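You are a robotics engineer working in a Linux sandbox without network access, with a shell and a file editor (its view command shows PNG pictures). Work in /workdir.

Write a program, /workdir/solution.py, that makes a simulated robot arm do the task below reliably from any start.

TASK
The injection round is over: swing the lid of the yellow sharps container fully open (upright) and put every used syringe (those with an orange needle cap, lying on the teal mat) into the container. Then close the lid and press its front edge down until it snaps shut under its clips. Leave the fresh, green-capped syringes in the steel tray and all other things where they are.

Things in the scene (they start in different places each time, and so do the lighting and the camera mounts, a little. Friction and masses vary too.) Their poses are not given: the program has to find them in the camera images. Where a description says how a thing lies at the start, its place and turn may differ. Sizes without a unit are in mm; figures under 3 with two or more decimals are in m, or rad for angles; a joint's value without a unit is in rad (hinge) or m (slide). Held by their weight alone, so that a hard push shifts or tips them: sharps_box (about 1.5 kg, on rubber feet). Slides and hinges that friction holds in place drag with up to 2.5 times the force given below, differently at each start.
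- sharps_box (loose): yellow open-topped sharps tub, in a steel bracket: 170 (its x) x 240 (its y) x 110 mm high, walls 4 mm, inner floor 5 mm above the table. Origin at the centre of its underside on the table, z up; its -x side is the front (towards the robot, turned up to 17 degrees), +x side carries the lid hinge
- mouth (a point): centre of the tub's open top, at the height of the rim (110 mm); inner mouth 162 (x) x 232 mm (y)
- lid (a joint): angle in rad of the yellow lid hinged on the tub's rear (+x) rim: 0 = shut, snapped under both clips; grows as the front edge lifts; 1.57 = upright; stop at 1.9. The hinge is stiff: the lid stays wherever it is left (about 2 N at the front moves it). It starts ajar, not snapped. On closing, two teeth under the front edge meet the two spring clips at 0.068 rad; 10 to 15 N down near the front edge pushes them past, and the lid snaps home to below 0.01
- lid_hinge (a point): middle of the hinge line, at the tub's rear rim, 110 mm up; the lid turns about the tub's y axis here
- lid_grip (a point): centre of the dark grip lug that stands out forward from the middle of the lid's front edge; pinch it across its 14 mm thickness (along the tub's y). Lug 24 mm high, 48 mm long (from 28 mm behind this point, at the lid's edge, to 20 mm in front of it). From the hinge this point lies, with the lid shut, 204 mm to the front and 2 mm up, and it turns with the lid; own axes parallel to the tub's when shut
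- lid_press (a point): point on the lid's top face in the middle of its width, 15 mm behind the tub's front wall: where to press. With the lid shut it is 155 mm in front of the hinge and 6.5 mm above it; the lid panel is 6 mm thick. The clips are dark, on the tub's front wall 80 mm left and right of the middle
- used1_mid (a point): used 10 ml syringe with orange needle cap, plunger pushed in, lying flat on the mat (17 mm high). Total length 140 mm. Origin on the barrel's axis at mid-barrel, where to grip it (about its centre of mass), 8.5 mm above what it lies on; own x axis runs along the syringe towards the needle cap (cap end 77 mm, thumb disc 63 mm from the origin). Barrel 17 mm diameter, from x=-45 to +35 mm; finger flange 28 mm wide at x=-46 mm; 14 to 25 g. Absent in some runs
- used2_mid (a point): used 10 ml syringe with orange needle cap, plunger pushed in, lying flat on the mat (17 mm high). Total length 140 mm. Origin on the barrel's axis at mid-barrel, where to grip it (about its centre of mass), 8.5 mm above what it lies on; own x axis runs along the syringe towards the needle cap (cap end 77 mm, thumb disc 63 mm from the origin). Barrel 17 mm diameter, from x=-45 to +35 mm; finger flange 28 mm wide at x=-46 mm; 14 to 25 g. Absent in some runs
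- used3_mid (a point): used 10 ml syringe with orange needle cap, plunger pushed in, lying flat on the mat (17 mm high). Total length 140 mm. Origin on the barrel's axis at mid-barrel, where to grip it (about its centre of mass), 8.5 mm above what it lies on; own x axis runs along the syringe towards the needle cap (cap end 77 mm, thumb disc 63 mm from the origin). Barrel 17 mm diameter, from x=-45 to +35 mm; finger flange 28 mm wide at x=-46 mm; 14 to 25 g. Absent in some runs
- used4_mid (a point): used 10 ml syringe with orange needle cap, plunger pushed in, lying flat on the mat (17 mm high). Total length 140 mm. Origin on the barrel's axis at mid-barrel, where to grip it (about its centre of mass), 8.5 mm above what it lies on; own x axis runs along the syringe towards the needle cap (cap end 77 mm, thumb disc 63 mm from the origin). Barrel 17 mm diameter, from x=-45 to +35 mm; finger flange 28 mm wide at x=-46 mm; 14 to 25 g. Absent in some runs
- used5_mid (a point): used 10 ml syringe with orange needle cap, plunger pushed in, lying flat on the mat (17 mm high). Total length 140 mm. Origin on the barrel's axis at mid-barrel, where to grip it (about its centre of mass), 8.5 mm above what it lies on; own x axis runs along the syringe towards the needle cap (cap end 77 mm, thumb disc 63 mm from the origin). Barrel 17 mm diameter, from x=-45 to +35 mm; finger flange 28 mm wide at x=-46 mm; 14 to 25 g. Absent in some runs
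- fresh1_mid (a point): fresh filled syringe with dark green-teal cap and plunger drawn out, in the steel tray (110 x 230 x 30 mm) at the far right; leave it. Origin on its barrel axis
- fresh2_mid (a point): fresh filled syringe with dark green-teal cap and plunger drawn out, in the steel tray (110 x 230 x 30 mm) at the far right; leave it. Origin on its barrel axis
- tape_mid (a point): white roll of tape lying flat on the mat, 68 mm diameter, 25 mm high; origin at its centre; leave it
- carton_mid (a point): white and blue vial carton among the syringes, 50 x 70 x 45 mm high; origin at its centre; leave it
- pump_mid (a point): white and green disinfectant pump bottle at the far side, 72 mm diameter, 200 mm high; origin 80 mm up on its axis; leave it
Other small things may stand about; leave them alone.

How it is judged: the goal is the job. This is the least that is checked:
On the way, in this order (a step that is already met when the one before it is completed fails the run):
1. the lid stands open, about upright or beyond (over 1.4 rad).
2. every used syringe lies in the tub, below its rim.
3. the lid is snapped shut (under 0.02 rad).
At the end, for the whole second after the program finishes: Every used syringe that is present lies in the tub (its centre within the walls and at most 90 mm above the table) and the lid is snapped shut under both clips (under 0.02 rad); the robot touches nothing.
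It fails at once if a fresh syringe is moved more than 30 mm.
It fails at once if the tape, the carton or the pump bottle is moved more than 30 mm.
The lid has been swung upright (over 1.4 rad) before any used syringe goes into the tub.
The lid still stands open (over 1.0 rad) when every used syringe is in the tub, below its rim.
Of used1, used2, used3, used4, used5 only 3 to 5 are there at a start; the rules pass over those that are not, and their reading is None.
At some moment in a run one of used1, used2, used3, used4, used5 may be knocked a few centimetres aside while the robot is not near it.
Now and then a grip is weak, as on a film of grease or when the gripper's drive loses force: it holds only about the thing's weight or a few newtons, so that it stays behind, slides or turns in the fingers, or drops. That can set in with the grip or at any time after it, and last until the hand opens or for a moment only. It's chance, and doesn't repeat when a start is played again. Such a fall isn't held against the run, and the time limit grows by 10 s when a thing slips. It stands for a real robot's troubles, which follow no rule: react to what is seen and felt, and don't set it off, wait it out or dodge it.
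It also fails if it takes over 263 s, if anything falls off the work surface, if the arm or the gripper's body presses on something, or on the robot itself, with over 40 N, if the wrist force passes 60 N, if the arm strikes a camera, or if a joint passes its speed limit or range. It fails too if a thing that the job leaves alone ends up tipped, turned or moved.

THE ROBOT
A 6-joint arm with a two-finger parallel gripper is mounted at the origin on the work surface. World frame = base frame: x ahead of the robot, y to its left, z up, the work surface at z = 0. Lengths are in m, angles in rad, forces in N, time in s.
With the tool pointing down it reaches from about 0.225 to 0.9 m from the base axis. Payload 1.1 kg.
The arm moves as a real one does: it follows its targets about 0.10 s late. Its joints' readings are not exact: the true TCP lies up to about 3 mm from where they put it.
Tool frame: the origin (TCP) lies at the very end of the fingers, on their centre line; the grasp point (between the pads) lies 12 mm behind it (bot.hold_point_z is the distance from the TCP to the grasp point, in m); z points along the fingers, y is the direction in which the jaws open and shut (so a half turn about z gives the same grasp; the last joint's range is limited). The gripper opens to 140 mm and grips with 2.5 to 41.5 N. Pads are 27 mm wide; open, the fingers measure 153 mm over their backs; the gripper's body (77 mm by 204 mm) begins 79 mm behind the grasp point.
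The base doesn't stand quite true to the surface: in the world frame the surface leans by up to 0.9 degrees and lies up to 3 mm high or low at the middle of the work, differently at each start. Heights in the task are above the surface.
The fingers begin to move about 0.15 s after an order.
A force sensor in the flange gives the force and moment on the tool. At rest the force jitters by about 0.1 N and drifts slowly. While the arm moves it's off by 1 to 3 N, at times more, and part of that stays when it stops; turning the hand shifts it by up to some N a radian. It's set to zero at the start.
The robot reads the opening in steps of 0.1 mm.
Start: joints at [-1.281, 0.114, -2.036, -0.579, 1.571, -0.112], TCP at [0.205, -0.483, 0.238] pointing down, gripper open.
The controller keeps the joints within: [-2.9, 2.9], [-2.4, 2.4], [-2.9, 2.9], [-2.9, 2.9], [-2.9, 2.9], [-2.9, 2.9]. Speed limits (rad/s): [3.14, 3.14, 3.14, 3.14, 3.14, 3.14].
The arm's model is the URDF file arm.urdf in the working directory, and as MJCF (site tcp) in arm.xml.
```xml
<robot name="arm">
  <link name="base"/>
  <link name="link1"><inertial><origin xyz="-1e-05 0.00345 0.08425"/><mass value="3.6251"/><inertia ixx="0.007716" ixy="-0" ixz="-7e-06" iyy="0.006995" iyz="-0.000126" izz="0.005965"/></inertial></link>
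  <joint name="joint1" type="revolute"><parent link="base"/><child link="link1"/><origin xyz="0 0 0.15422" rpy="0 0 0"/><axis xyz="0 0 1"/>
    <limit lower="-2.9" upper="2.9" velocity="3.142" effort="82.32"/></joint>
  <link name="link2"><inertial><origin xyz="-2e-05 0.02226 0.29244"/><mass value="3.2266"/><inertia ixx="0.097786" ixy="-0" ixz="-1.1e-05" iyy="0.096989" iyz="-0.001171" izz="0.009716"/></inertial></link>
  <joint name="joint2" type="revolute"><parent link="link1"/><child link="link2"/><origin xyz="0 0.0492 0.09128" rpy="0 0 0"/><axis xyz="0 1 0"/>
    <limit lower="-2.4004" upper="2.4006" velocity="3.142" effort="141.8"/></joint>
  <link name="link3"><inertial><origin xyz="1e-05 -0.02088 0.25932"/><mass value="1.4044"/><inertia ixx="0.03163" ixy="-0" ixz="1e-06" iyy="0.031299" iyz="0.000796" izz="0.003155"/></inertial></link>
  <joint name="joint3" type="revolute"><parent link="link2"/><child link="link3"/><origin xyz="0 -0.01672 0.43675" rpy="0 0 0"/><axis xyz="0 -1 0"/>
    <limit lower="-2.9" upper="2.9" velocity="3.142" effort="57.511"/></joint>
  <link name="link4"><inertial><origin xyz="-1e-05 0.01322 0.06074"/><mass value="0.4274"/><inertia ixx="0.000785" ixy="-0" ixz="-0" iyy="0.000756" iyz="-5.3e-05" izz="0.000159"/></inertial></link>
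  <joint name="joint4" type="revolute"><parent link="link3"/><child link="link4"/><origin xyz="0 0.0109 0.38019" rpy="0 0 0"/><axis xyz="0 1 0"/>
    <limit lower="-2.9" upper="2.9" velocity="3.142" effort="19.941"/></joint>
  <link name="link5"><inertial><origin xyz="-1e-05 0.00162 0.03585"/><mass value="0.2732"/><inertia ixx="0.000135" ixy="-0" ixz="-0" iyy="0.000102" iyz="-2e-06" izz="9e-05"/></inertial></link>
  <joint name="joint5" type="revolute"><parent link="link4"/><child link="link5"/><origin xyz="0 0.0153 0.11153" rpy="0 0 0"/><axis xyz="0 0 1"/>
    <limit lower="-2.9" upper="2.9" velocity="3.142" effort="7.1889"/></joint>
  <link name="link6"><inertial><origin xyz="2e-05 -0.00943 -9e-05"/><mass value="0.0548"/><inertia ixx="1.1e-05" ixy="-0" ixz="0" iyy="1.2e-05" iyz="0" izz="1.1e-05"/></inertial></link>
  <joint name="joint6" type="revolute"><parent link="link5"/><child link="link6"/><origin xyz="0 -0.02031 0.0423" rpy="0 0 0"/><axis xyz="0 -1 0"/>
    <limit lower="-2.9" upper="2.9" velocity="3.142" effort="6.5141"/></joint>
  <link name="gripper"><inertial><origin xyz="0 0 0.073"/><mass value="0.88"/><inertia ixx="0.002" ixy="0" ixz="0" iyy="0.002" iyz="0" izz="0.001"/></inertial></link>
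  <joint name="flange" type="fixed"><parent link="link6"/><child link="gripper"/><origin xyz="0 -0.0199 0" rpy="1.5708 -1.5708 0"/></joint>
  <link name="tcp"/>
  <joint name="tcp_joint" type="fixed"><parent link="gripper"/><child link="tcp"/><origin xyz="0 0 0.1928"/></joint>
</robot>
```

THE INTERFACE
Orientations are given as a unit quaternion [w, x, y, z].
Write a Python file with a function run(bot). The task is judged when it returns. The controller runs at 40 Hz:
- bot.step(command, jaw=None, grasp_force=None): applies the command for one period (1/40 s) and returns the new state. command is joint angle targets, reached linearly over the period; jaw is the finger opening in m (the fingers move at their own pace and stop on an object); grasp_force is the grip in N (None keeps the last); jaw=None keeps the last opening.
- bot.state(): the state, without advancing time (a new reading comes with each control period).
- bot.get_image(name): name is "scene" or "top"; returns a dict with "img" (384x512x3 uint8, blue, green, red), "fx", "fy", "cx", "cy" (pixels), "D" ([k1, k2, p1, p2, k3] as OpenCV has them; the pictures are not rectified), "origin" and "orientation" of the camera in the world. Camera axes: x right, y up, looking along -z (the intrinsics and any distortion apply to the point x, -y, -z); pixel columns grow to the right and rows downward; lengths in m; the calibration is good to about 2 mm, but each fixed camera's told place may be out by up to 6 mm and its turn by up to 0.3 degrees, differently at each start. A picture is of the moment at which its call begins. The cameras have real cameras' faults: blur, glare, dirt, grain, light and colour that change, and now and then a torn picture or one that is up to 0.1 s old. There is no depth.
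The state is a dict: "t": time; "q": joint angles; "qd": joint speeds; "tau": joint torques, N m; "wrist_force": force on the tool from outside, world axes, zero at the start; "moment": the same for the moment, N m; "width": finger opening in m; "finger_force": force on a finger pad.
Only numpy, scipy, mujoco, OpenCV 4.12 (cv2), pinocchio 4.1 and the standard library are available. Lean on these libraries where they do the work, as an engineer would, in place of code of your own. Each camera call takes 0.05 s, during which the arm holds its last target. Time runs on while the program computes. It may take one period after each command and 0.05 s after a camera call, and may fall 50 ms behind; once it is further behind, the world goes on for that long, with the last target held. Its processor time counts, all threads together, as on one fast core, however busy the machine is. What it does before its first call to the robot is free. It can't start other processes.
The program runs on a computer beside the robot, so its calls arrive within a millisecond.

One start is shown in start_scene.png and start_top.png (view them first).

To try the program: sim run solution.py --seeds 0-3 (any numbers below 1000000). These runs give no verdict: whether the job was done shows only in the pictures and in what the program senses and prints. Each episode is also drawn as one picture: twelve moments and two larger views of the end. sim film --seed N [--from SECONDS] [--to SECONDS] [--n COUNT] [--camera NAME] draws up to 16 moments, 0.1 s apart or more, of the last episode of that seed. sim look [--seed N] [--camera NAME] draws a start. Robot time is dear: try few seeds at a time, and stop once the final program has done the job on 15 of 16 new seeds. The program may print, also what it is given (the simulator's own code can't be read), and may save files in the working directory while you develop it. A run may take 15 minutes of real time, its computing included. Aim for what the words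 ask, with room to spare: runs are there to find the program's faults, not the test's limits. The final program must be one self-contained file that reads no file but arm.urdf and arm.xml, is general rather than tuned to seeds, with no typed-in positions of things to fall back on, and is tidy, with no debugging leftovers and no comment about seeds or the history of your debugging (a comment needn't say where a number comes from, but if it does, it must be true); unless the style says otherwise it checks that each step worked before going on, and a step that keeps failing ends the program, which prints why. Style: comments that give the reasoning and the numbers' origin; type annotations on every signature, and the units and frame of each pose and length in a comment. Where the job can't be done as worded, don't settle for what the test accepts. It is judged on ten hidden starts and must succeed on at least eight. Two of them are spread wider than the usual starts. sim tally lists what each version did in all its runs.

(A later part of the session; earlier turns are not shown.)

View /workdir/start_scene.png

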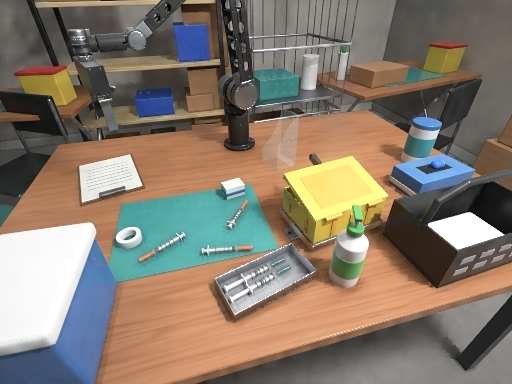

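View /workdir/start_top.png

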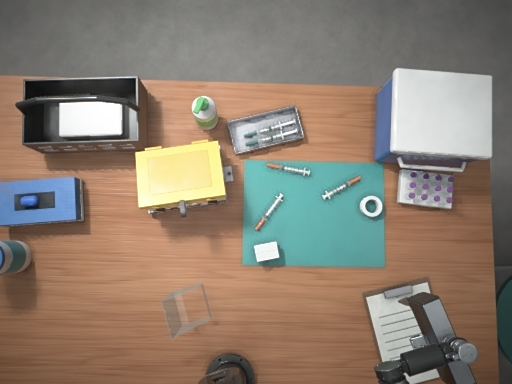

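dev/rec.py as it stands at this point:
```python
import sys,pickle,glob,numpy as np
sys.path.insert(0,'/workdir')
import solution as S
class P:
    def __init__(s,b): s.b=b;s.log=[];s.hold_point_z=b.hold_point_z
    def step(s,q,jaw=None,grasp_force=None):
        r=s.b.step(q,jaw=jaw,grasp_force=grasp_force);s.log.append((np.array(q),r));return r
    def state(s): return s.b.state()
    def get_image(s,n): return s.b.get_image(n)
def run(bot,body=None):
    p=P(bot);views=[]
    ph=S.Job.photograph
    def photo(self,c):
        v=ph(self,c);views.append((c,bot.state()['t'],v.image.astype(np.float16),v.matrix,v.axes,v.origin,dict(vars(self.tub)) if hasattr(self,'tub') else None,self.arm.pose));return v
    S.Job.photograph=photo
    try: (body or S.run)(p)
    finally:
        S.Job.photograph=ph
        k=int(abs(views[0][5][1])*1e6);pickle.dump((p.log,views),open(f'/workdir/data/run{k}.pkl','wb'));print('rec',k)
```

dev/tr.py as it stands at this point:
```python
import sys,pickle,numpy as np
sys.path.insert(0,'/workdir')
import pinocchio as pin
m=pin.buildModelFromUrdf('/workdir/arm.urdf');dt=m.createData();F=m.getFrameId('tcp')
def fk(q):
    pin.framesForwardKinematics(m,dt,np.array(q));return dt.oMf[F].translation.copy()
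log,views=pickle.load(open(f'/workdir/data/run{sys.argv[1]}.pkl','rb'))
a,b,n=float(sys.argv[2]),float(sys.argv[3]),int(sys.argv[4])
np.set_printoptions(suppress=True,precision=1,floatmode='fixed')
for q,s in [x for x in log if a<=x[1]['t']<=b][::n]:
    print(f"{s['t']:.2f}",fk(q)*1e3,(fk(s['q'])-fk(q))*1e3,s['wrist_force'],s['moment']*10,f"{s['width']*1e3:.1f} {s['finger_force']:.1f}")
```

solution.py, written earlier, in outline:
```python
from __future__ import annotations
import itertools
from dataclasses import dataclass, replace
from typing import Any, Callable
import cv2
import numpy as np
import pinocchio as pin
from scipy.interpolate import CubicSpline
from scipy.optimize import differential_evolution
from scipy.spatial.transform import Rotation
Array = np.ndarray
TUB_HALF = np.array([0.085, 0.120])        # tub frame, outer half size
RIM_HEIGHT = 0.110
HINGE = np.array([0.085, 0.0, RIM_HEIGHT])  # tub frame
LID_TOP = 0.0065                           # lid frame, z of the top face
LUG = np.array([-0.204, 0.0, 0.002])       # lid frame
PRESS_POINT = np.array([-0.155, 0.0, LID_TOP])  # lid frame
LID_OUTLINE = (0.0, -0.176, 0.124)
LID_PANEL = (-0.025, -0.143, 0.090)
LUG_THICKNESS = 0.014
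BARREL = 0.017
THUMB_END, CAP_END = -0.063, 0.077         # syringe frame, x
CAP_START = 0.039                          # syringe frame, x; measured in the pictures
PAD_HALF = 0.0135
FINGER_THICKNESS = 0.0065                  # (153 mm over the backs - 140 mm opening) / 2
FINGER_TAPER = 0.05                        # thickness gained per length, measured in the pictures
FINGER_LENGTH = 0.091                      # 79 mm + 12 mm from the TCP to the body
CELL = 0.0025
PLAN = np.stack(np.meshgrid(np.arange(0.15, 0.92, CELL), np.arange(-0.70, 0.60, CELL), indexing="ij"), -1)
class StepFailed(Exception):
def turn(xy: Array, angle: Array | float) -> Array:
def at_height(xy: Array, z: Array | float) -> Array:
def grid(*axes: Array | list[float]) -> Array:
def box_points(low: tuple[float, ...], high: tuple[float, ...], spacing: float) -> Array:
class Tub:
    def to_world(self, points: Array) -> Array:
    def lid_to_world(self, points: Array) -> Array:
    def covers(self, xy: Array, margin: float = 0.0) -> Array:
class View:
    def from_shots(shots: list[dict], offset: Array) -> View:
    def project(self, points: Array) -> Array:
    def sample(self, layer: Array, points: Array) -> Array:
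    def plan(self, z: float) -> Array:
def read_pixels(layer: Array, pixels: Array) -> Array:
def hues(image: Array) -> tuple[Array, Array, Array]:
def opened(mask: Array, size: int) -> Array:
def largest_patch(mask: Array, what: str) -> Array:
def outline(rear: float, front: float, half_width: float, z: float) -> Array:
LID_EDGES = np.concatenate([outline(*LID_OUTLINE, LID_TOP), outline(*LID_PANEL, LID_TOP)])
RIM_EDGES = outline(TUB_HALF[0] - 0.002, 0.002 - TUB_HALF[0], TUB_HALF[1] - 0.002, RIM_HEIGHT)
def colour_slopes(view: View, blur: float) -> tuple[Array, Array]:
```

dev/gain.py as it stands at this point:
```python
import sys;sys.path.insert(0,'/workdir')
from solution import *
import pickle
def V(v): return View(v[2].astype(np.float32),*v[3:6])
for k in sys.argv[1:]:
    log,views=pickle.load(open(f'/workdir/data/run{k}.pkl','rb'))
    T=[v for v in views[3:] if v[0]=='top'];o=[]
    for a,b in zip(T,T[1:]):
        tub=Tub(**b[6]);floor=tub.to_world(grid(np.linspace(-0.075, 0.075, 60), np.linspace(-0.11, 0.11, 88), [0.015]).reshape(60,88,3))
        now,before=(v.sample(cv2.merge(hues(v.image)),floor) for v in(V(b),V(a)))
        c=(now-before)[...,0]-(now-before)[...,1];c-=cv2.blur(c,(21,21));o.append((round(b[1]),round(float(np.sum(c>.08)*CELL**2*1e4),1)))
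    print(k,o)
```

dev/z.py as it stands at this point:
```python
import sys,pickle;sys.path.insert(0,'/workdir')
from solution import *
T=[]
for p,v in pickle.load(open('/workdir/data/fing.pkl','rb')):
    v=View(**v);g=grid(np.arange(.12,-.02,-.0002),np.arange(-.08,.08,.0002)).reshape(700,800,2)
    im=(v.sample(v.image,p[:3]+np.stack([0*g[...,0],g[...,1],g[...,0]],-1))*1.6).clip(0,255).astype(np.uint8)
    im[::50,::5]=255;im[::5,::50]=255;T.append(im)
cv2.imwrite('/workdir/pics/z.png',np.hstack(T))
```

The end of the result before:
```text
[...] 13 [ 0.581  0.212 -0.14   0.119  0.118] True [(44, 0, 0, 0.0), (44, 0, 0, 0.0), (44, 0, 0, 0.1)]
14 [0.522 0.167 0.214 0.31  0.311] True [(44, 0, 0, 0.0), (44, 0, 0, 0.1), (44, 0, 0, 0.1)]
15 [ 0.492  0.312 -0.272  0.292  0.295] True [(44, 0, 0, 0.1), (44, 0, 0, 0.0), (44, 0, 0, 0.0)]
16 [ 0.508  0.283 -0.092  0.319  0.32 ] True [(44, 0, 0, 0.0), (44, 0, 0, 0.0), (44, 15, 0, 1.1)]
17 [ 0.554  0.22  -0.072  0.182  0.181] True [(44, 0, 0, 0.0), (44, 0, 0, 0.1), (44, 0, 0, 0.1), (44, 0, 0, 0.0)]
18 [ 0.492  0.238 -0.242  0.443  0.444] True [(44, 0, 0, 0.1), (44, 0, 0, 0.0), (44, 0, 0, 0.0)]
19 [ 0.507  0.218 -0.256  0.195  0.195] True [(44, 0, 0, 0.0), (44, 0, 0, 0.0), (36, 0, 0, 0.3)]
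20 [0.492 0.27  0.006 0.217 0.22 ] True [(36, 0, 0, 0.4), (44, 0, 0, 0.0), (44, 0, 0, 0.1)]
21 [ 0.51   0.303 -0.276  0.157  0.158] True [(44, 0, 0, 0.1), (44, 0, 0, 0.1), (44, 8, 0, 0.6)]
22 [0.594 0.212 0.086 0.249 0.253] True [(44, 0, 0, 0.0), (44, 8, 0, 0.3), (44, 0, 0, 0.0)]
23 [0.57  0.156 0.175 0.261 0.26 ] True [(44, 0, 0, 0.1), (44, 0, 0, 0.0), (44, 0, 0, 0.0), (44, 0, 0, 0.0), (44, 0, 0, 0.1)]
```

```bash
cd /workdir; sed -i 's/> 4e-4)     # m^2, a fifth of a syringe.s outline/> 2.5e-4)   # m^2; one syringe measured 5 to 23 cm^2/' solution.py
cat > dev/drop.py <<'E'
import sys;sys.path[:0]=['/workdir','/workdir/dev']
import rec,numpy as np,solution as S
def body(p):
    plan=[-0.22,-0.165,-0.135,-0.10];st={'job':None,'n':0}
    orig=S.Job.put_in_tub;step=p.step
    def put(self,g,c):
        if plan and not st.get('skip'): st['job']=self
        st['skip']=False
        try: orig(self,g,c)
        finally: st['job']=None
    def s2(q,jaw=None,grasp_force=None):
        j=st['job']
        if j is not None:
            t=j.arm.tcp();y=S.turn(t[:2]-[j.tub.x,j.tub.y],-j.tub.yaw)[1]
            if t[2]>.2 and y>plan[0]-.03 and abs(j.arm.pose[2]-S.TRAVEL_HEIGHT)<1e-4 and abs(abs(j.arm.pose[3]-j.tub.yaw)-np.pi/2)<.02:
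                print('  DROP',plan.pop(0),round(y,3));st['job']=None;st['n']=14;jaw=.024;st['skip']=True
        elif st['n']:
            st['n']-=1
            if not st['n']: jaw=0.
        return step(q,jaw,grasp_force)
    p.step=s2;S.Job.put_in_tub=put
    try:S.run(p)
    finally:S.Job.put_in_tub=orig
def run(bot): rec.run(bot,body)
E
time sim run dev/drop.py --seeds 0-2
```

```text
seed 0: ran (159.03 s, 5.58 s of it while the program computed)
  peaks (forces smoothed over 0.04 s; joint_speed as a share of its limit): {'wrist_N': 43.06, 'joint_speed': 0.68}
  printed:
       4.3 s  top camera corrected by [-3. -2.] mm
       8.9 s  tub at [0.486 0.173 0.001] m, turned -0.29 rad, lid at 0.41 rad
      20.6 s  lid seen at 1.65 rad
      20.8 s  5 used syringes at the start
      21.0 s  5 outside; taking the one at [ 0.603 -0.088] m, jaws 44 mm, lean [0. 0.] degrees
      DROP -0.22 -0.223
      30.9 s  the syringe slipped out before [0.455 0.199 0.213]
      36.0 s  4 outside; taking the one at [ 0.522 -0.302] m, jaws 44 mm, lean [0. 0.] degrees
      54.8 s  3 outside; taking the one at [ 0.48  -0.143] m, jaws 44 mm, lean [0. 0.] degrees
      DROP -0.165 -0.194
      64.5 s  the syringe slipped out before [0.427 0.166 0.213]
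      69.3 s  2 outside; taking the one at [ 0.327 -0.178] m, jaws 44 mm, lean [0. 0.] degrees
      87.1 s  1 outside; taking the one at [ 0.428 -0.328] m, jaws 44 mm, lean [0. 0.] degrees
      DROP -0.135 -0.164
      97.7 s  the syringe slipped out before [0.434 0.19  0.214]
     102.5 s  1 outside; taking the one at [0.4   0.031] m, jaws 44 mm, lean [-27.  12.] degrees
     120.5 s  5 syringes put in the tub, none left outside
     133.5 s  lid seen at 0.18 rad
     143.3 s  pressed with 25 N; the lid slopes by 0.075 rad
     150.4 s  pressed with 30 N; the lid slopes by 0.076 rad
     157.6 s  pressed with 35 N; the lid slopes by 0.074 rad
    Stopped: the lid won't snap shut
    rec 66390
seed 1: ran (148.08 s, 5.88 s of it while the program computed)
  peaks (forces smoothed over 0.04 s; joint_speed as a share of its limit): {'wrist_N': 29.74, 'joint_speed': 0.68}
  printed:
       4.2 s  top camera corrected by [  6. -10.] mm
       9.7 s  tub at [ 0.529  0.244 -0.002] m, turned 0.27 rad, lid at 0.21 rad
      22.3 s  lid seen at 1.65 rad
      22.4 s  5 used syringes at the start
      22.6 s  5 outside; taking the one at [ 0.588 -0.091] m, jaws 44 mm, lean [0. 0.] degrees
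      DROP -0.22 -0.233
      32.6 s  the syringe slipped out before [0.497 0.25  0.215]
      37.6 s  5 outside; taking the one at [ 0.486 -0.165] m, jaws 44 mm, lean [0. 0.] degrees
      56.0 s  4 outside; taking the one at [ 0.531 -0.206] m, jaws 44 mm, lean [0. 0.] degrees
      DROP -0.165 -0.195
      65.5 s  the syringe slipped out before [0.49  0.208 0.215]
      69.2 s  3 outside; taking the one at [ 0.471 -0.371] m, jaws 44 mm, lean [0. 0.] degrees
      87.7 s  2 outside; taking the one at [ 0.643 -0.277] m, jaws 44 mm, lean [0. 0.] degrees
      DROP -0.135 -0.16
      98.7 s  the syringe slipped out before [0.48  0.245 0.215]
     103.2 s  1 outside; taking the one at [0.538 0.056] m, jaws 44 mm, lean [0. 0.] degrees
     120.6 s  5 syringes put in the tub, none left outside
     133.8 s  lid seen at 0.19 rad
     146.1 s  pressed with 25 N; the lid slopes by 0.013 rad
     146.7 s  done: the lid is snapped shut
    rec 43355
seed 2: ran (138.27 s, 5.5 s of it while the program computed)
  peaks (forces smoothed over 0.04 s; joint_speed as a share of its limit): {'wrist_N': 31.55, 'joint_speed': 0.69}
  printed:
       4.1 s  top camera corrected by [-6. -0.] mm
       9.3 s  tub at [0.464 0.217 0.001] m, turned -0.24 rad, lid at 0.31 rad
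      21.3 s  lid seen at 1.66 rad
      21.4 s  4 used syringes at the start
      21.7 s  4 outside; taking the one at [ 0.598 -0.109] m, jaws 44 mm, lean [0. 0.] degrees
      DROP -0.22 -0.242
      31.7 s  the syringe slipped out before [0.429 0.226 0.213]
      35.5 s  4 outside; taking the one at [ 0.423 -0.191] m, jaws 44 mm, lean [0. 0.] degrees
      52.1 s  3 outside; taking the one at [0.34  0.028] m, jaws 44 mm, lean [0. 0.] degrees
      58.6 s  the jaws closed to 0.5 mm, not on a barrel
      62.8 s  3 outside; taking the one at [0.307 0.063] m, jaws 44 mm, lean [0. 0.] degrees
      DROP -0.165 -0.194
      72.4 s  the syringe slipped out before [0.406 0.207 0.215]
      75.5 s  2 outside; taking the one at [ 0.452 -0.281] m, jaws 44 mm, lean [0. 0.] degrees
      94.5 s  1 outside; taking the one at [ 0.561 -0.4  ] m, jaws 44 mm, lean [21.  0.] degrees
      DROP -0.135 -0.16
     106.4 s  the syringe slipped out before [0.415 0.244 0.214]
     110.8 s  4 syringes put in the tub, none left outside
     124.0 s  lid seen at 0.16 rad
     136.3 s  pressed with 25 N; the lid slopes by 0.001 rad
     136.8 s  done: the lid is snapped shut
    rec 41898
seed 0 drawn, picture: /workdir/pics/film_33_0.png
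seed 1 drawn, picture: /workdir/pics/film_33_1.png
seed 2 drawn, picture: /workdir/pics/film_33_2.png
3 run

real	3m23.377s
user	0m0.031s
sys	0m0.008s
```

```bash
cd /workdir; cat > dev/seq.py <<'E'
import sys;sys.path.insert(0,'/workdir')
from solution import *
import pickle
def V(v): return View(v[2].astype(np.float32),*v[3:6])
rows=[]
for k in sys.argv[1:]:
    log,views=pickle.load(open(f'/workdir/data/run{k}.pkl','rb'))
    T=[]
    for v in [v for v in views[3:] if v[0]=='top']:
        im=cv2.resize(V(v).image[130:320,100:320]*125/V(v).image.mean(),None,fx=1.8,fy=1.8,interpolation=cv2.INTER_CUBIC).clip(0,255).astype(np.uint8)
        cv2.putText(im,f'{k} {v[1]:.0f}',(5,20),0,.6,(0,0,255),2);T.append(im)
    T=T[:10];T+=[T[0]*0]*(-len(T)%5)
    rows+=[np.hstack(T[i:i+5]) for i in range(0,len(T),5)]
cv2.imwrite('/workdir/pics/z.png',np.vstack(rows))
E
python3 dev/seq.py 66390 41898; python3 dev/tr.py 66390 136 139.5 3 | cut -c1-70
```

View /workdir/pics/z.png

View /workdir/pics/film_33_0.png

```text
136.02 [423.0 193.5 156.5] [0.7 0.1 2.5] [-4.5 -0.6  0.1] [-0.2  1.4  
136.09 [423.0 193.5 155.6] [0.4 0.1 2.0] [-5.1 -1.3 -0.1] [-0.5  1.6  
136.17 [423.0 193.5 154.7] [0.2 0.1 1.6] [-4.2 -1.0 -0.0] [-0.4  1.4  
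136.24 [423.0 193.5 153.8] [0.1 0.0 1.4] [-4.4 -1.1  0.4] [-0.3  1.4  
136.32 [423.0 193.5 152.9] [0.1 0.0 1.3] [-4.8 -0.3  0.8] [-0.3  1.6  
136.39 [423.0 193.5 152.0] [ 0.0 -0.0  1.2] [-5.0 -0.4  0.2] [-0.2  1.
136.47 [423.0 193.5 151.1] [0.0 0.0 1.2] [-4.2 -0.6  0.1] [-0.2  1.4  
136.54 [423.0 193.5 150.2] [0.0 0.0 1.1] [-4.6 -0.6  0.4] [-0.2  1.5  
136.62 [423.0 193.5 149.3] [0.0 0.0 1.1] [-4.3 -0.8  0.6] [-0.0  1.5  
136.69 [423.0 193.5 148.4] [ 0.0 -0.0  1.1] [-4.7 -0.4  0.7] [0.0 1.5 
136.77 [423.0 193.5 147.5] [0.0 0.0 1.1] [-4.9 -0.6  0.7] [-0.2  1.5  
136.84 [423.0 193.5 146.6] [ 0.0 -0.0  1.1] [-4.7 -1.0  0.7] [-0.2  1.
136.92 [423.0 193.5 145.7] [-0.0  0.0  1.1] [-4.7 -1.2  0.5] [-0.3  1.
136.99 [423.0 193.5 144.8] [0.0 0.0 1.1] [-4.0 -0.9  0.7] [-0.0  1.1  
137.07 [423.0 193.5 143.9] [0.0 0.0 1.1] [-4.7 -1.0  1.2] [-0.2  2.1  
137.14 [423.0 193.5 143.0] [0.0 0.1 1.2] [-5.8 -1.8  2.5] [-0.5  4.7  
137.22 [423.0 193.5 142.1] [-0.1  0.1  1.2] [-5.3 -0.9  2.2] [-0.1  4.
137.29 [423.0 193.5 141.2] [-0.0  0.1  1.2] [-4.9 -1.3  2.0] [0.3 4.8 
137.37 [423.0 193.5 140.3] [-0.0  0.1  1.2] [-5.6 -0.9  2.2] [0.6 4.7 
137.44 [423.0 193.5 139.4] [-0.1  0.2  1.1] [-5.5 -0.9  2.0] [0.3 4.7 
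137.52 [423.0 193.5 138.5] [-0.1  0.2  1.1] [-5.5 -0.6  2.2] [0.6 4.7 
137.59 [423.0 193.5 137.6] [-0.1  0.2  1.1] [-5.1 -0.9  2.5] [0.6 4.6 
137.67 [423.0 193.5 136.7] [-0.1  0.2  1.1] [-5.8 -0.8  2.1] [0.5 4.8 
137.74 [423.0 193.5 135.8] [-0.1  0.2  1.1] [-6.0  0.0  2.3] [1.1 5.0 
137.82 [423.0 193.5 134.9] [-0.1  0.2  1.1] [-6.1 -0.1  2.7] [1.0 5.1 
137.89 [423.0 193.5 134.0] [-0.1  0.2  1.1] [-5.0  0.0  2.4] [1.2 4.6 
137.97 [423.0 193.5 133.1] [-0.1  0.2  1.1] [-6.1  0.3  2.5] [1.3 5.5 
138.04 [423.0 193.5 132.2] [-0.1  0.2  1.2] [-7.8  0.1  4.3] [1.8 8.8 
138.12 [423.0 193.5 131.3] [-0.1  0.3  1.3] [-9.5  0.2  7.8] [ 1.8 14.
138.19 [423.0 193.5 130.4] [-0.1  0.4  1.5] [-11.6  -0.6  11.8] [-0.3 
138.27 [423.0 193.5 129.5] [-0.1  0.4  1.9] [-15.4  -1.9  16.3] [-2.7 
138.34 [423.0 193.5 128.6] [-0.1  0.5  2.3] [-18.7  -3.7  21.6] [-5.7 
138.42 [423.0 193.5 131.9] [-0.1  0.6 -1.3] [-21.8  -4.4  27.1] [-7.7 
138.49 [423.0 193.5 131.9] [-0.3  0.4 -0.9] [-10.5  -1.6  11.5] [-1.4 
138.57 [423.0 193.5 131.9] [-0.3  0.4 -0.4] [-7.7 -1.2  7.2] [-0.5 11.
138.64 [423.0 193.5 131.9] [-0.3  0.4 -0.3] [-8.5 -0.8  7.6] [-0.5 11.
138.72 [423.0 193.5 131.9] [-0.3  0.4 -0.3] [-8.1 -0.9  7.7] [-0.4 11.
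138.79 [423.0 193.5 132.8] [-0.3  0.4 -1.3] [-7.9 -1.0  7.9] [-0.3 11.
138.87 [423.0 193.5 141.3] [-0.5  0.2 -9.1] [-3.2  0.5 -0.4] [1.3 0.3 
138.94 [423.0 193.5 153.5] [ -2.1  -0.5 -16.7] [-4.1 -0.9 -1.7] [-0.2 
139.02 [423.0 193.5 159.1] [ -1.6  -0.4 -11.7] [-4.8 -1.3 -0.2] [-0.2 
139.09 [423.0 193.5 159.1] [ 0.1  0.1 -2.6] [-3.9 -1.2  1.3] [-0.4  1.
139.17 [422.3 193.7 153.6] [1.1 0.1 5.3] [-4.7 -1.1  0.7] [-0.2  1.6  
139.24 [420.9 194.1 142.8] [ 2.7 -0.3 12.8] [-3.5 -0.6  1.8] [-0.1  1.
139.32 [420.2 194.3 137.3] [ 2.2 -0.5  9.4] [-4.6  0.0 -0.3] [-0.3  1.
139.39 [420.2 194.3 137.1] [-0.2 -1.0  1.1] [-3.9 -0.4 -1.0] [-0.1  1.
139.47 [420.2 194.3 137.1] [-0.8 -1.0 -1.4] [-3.6 -1.0 -0.5] [-0.2  1.
```

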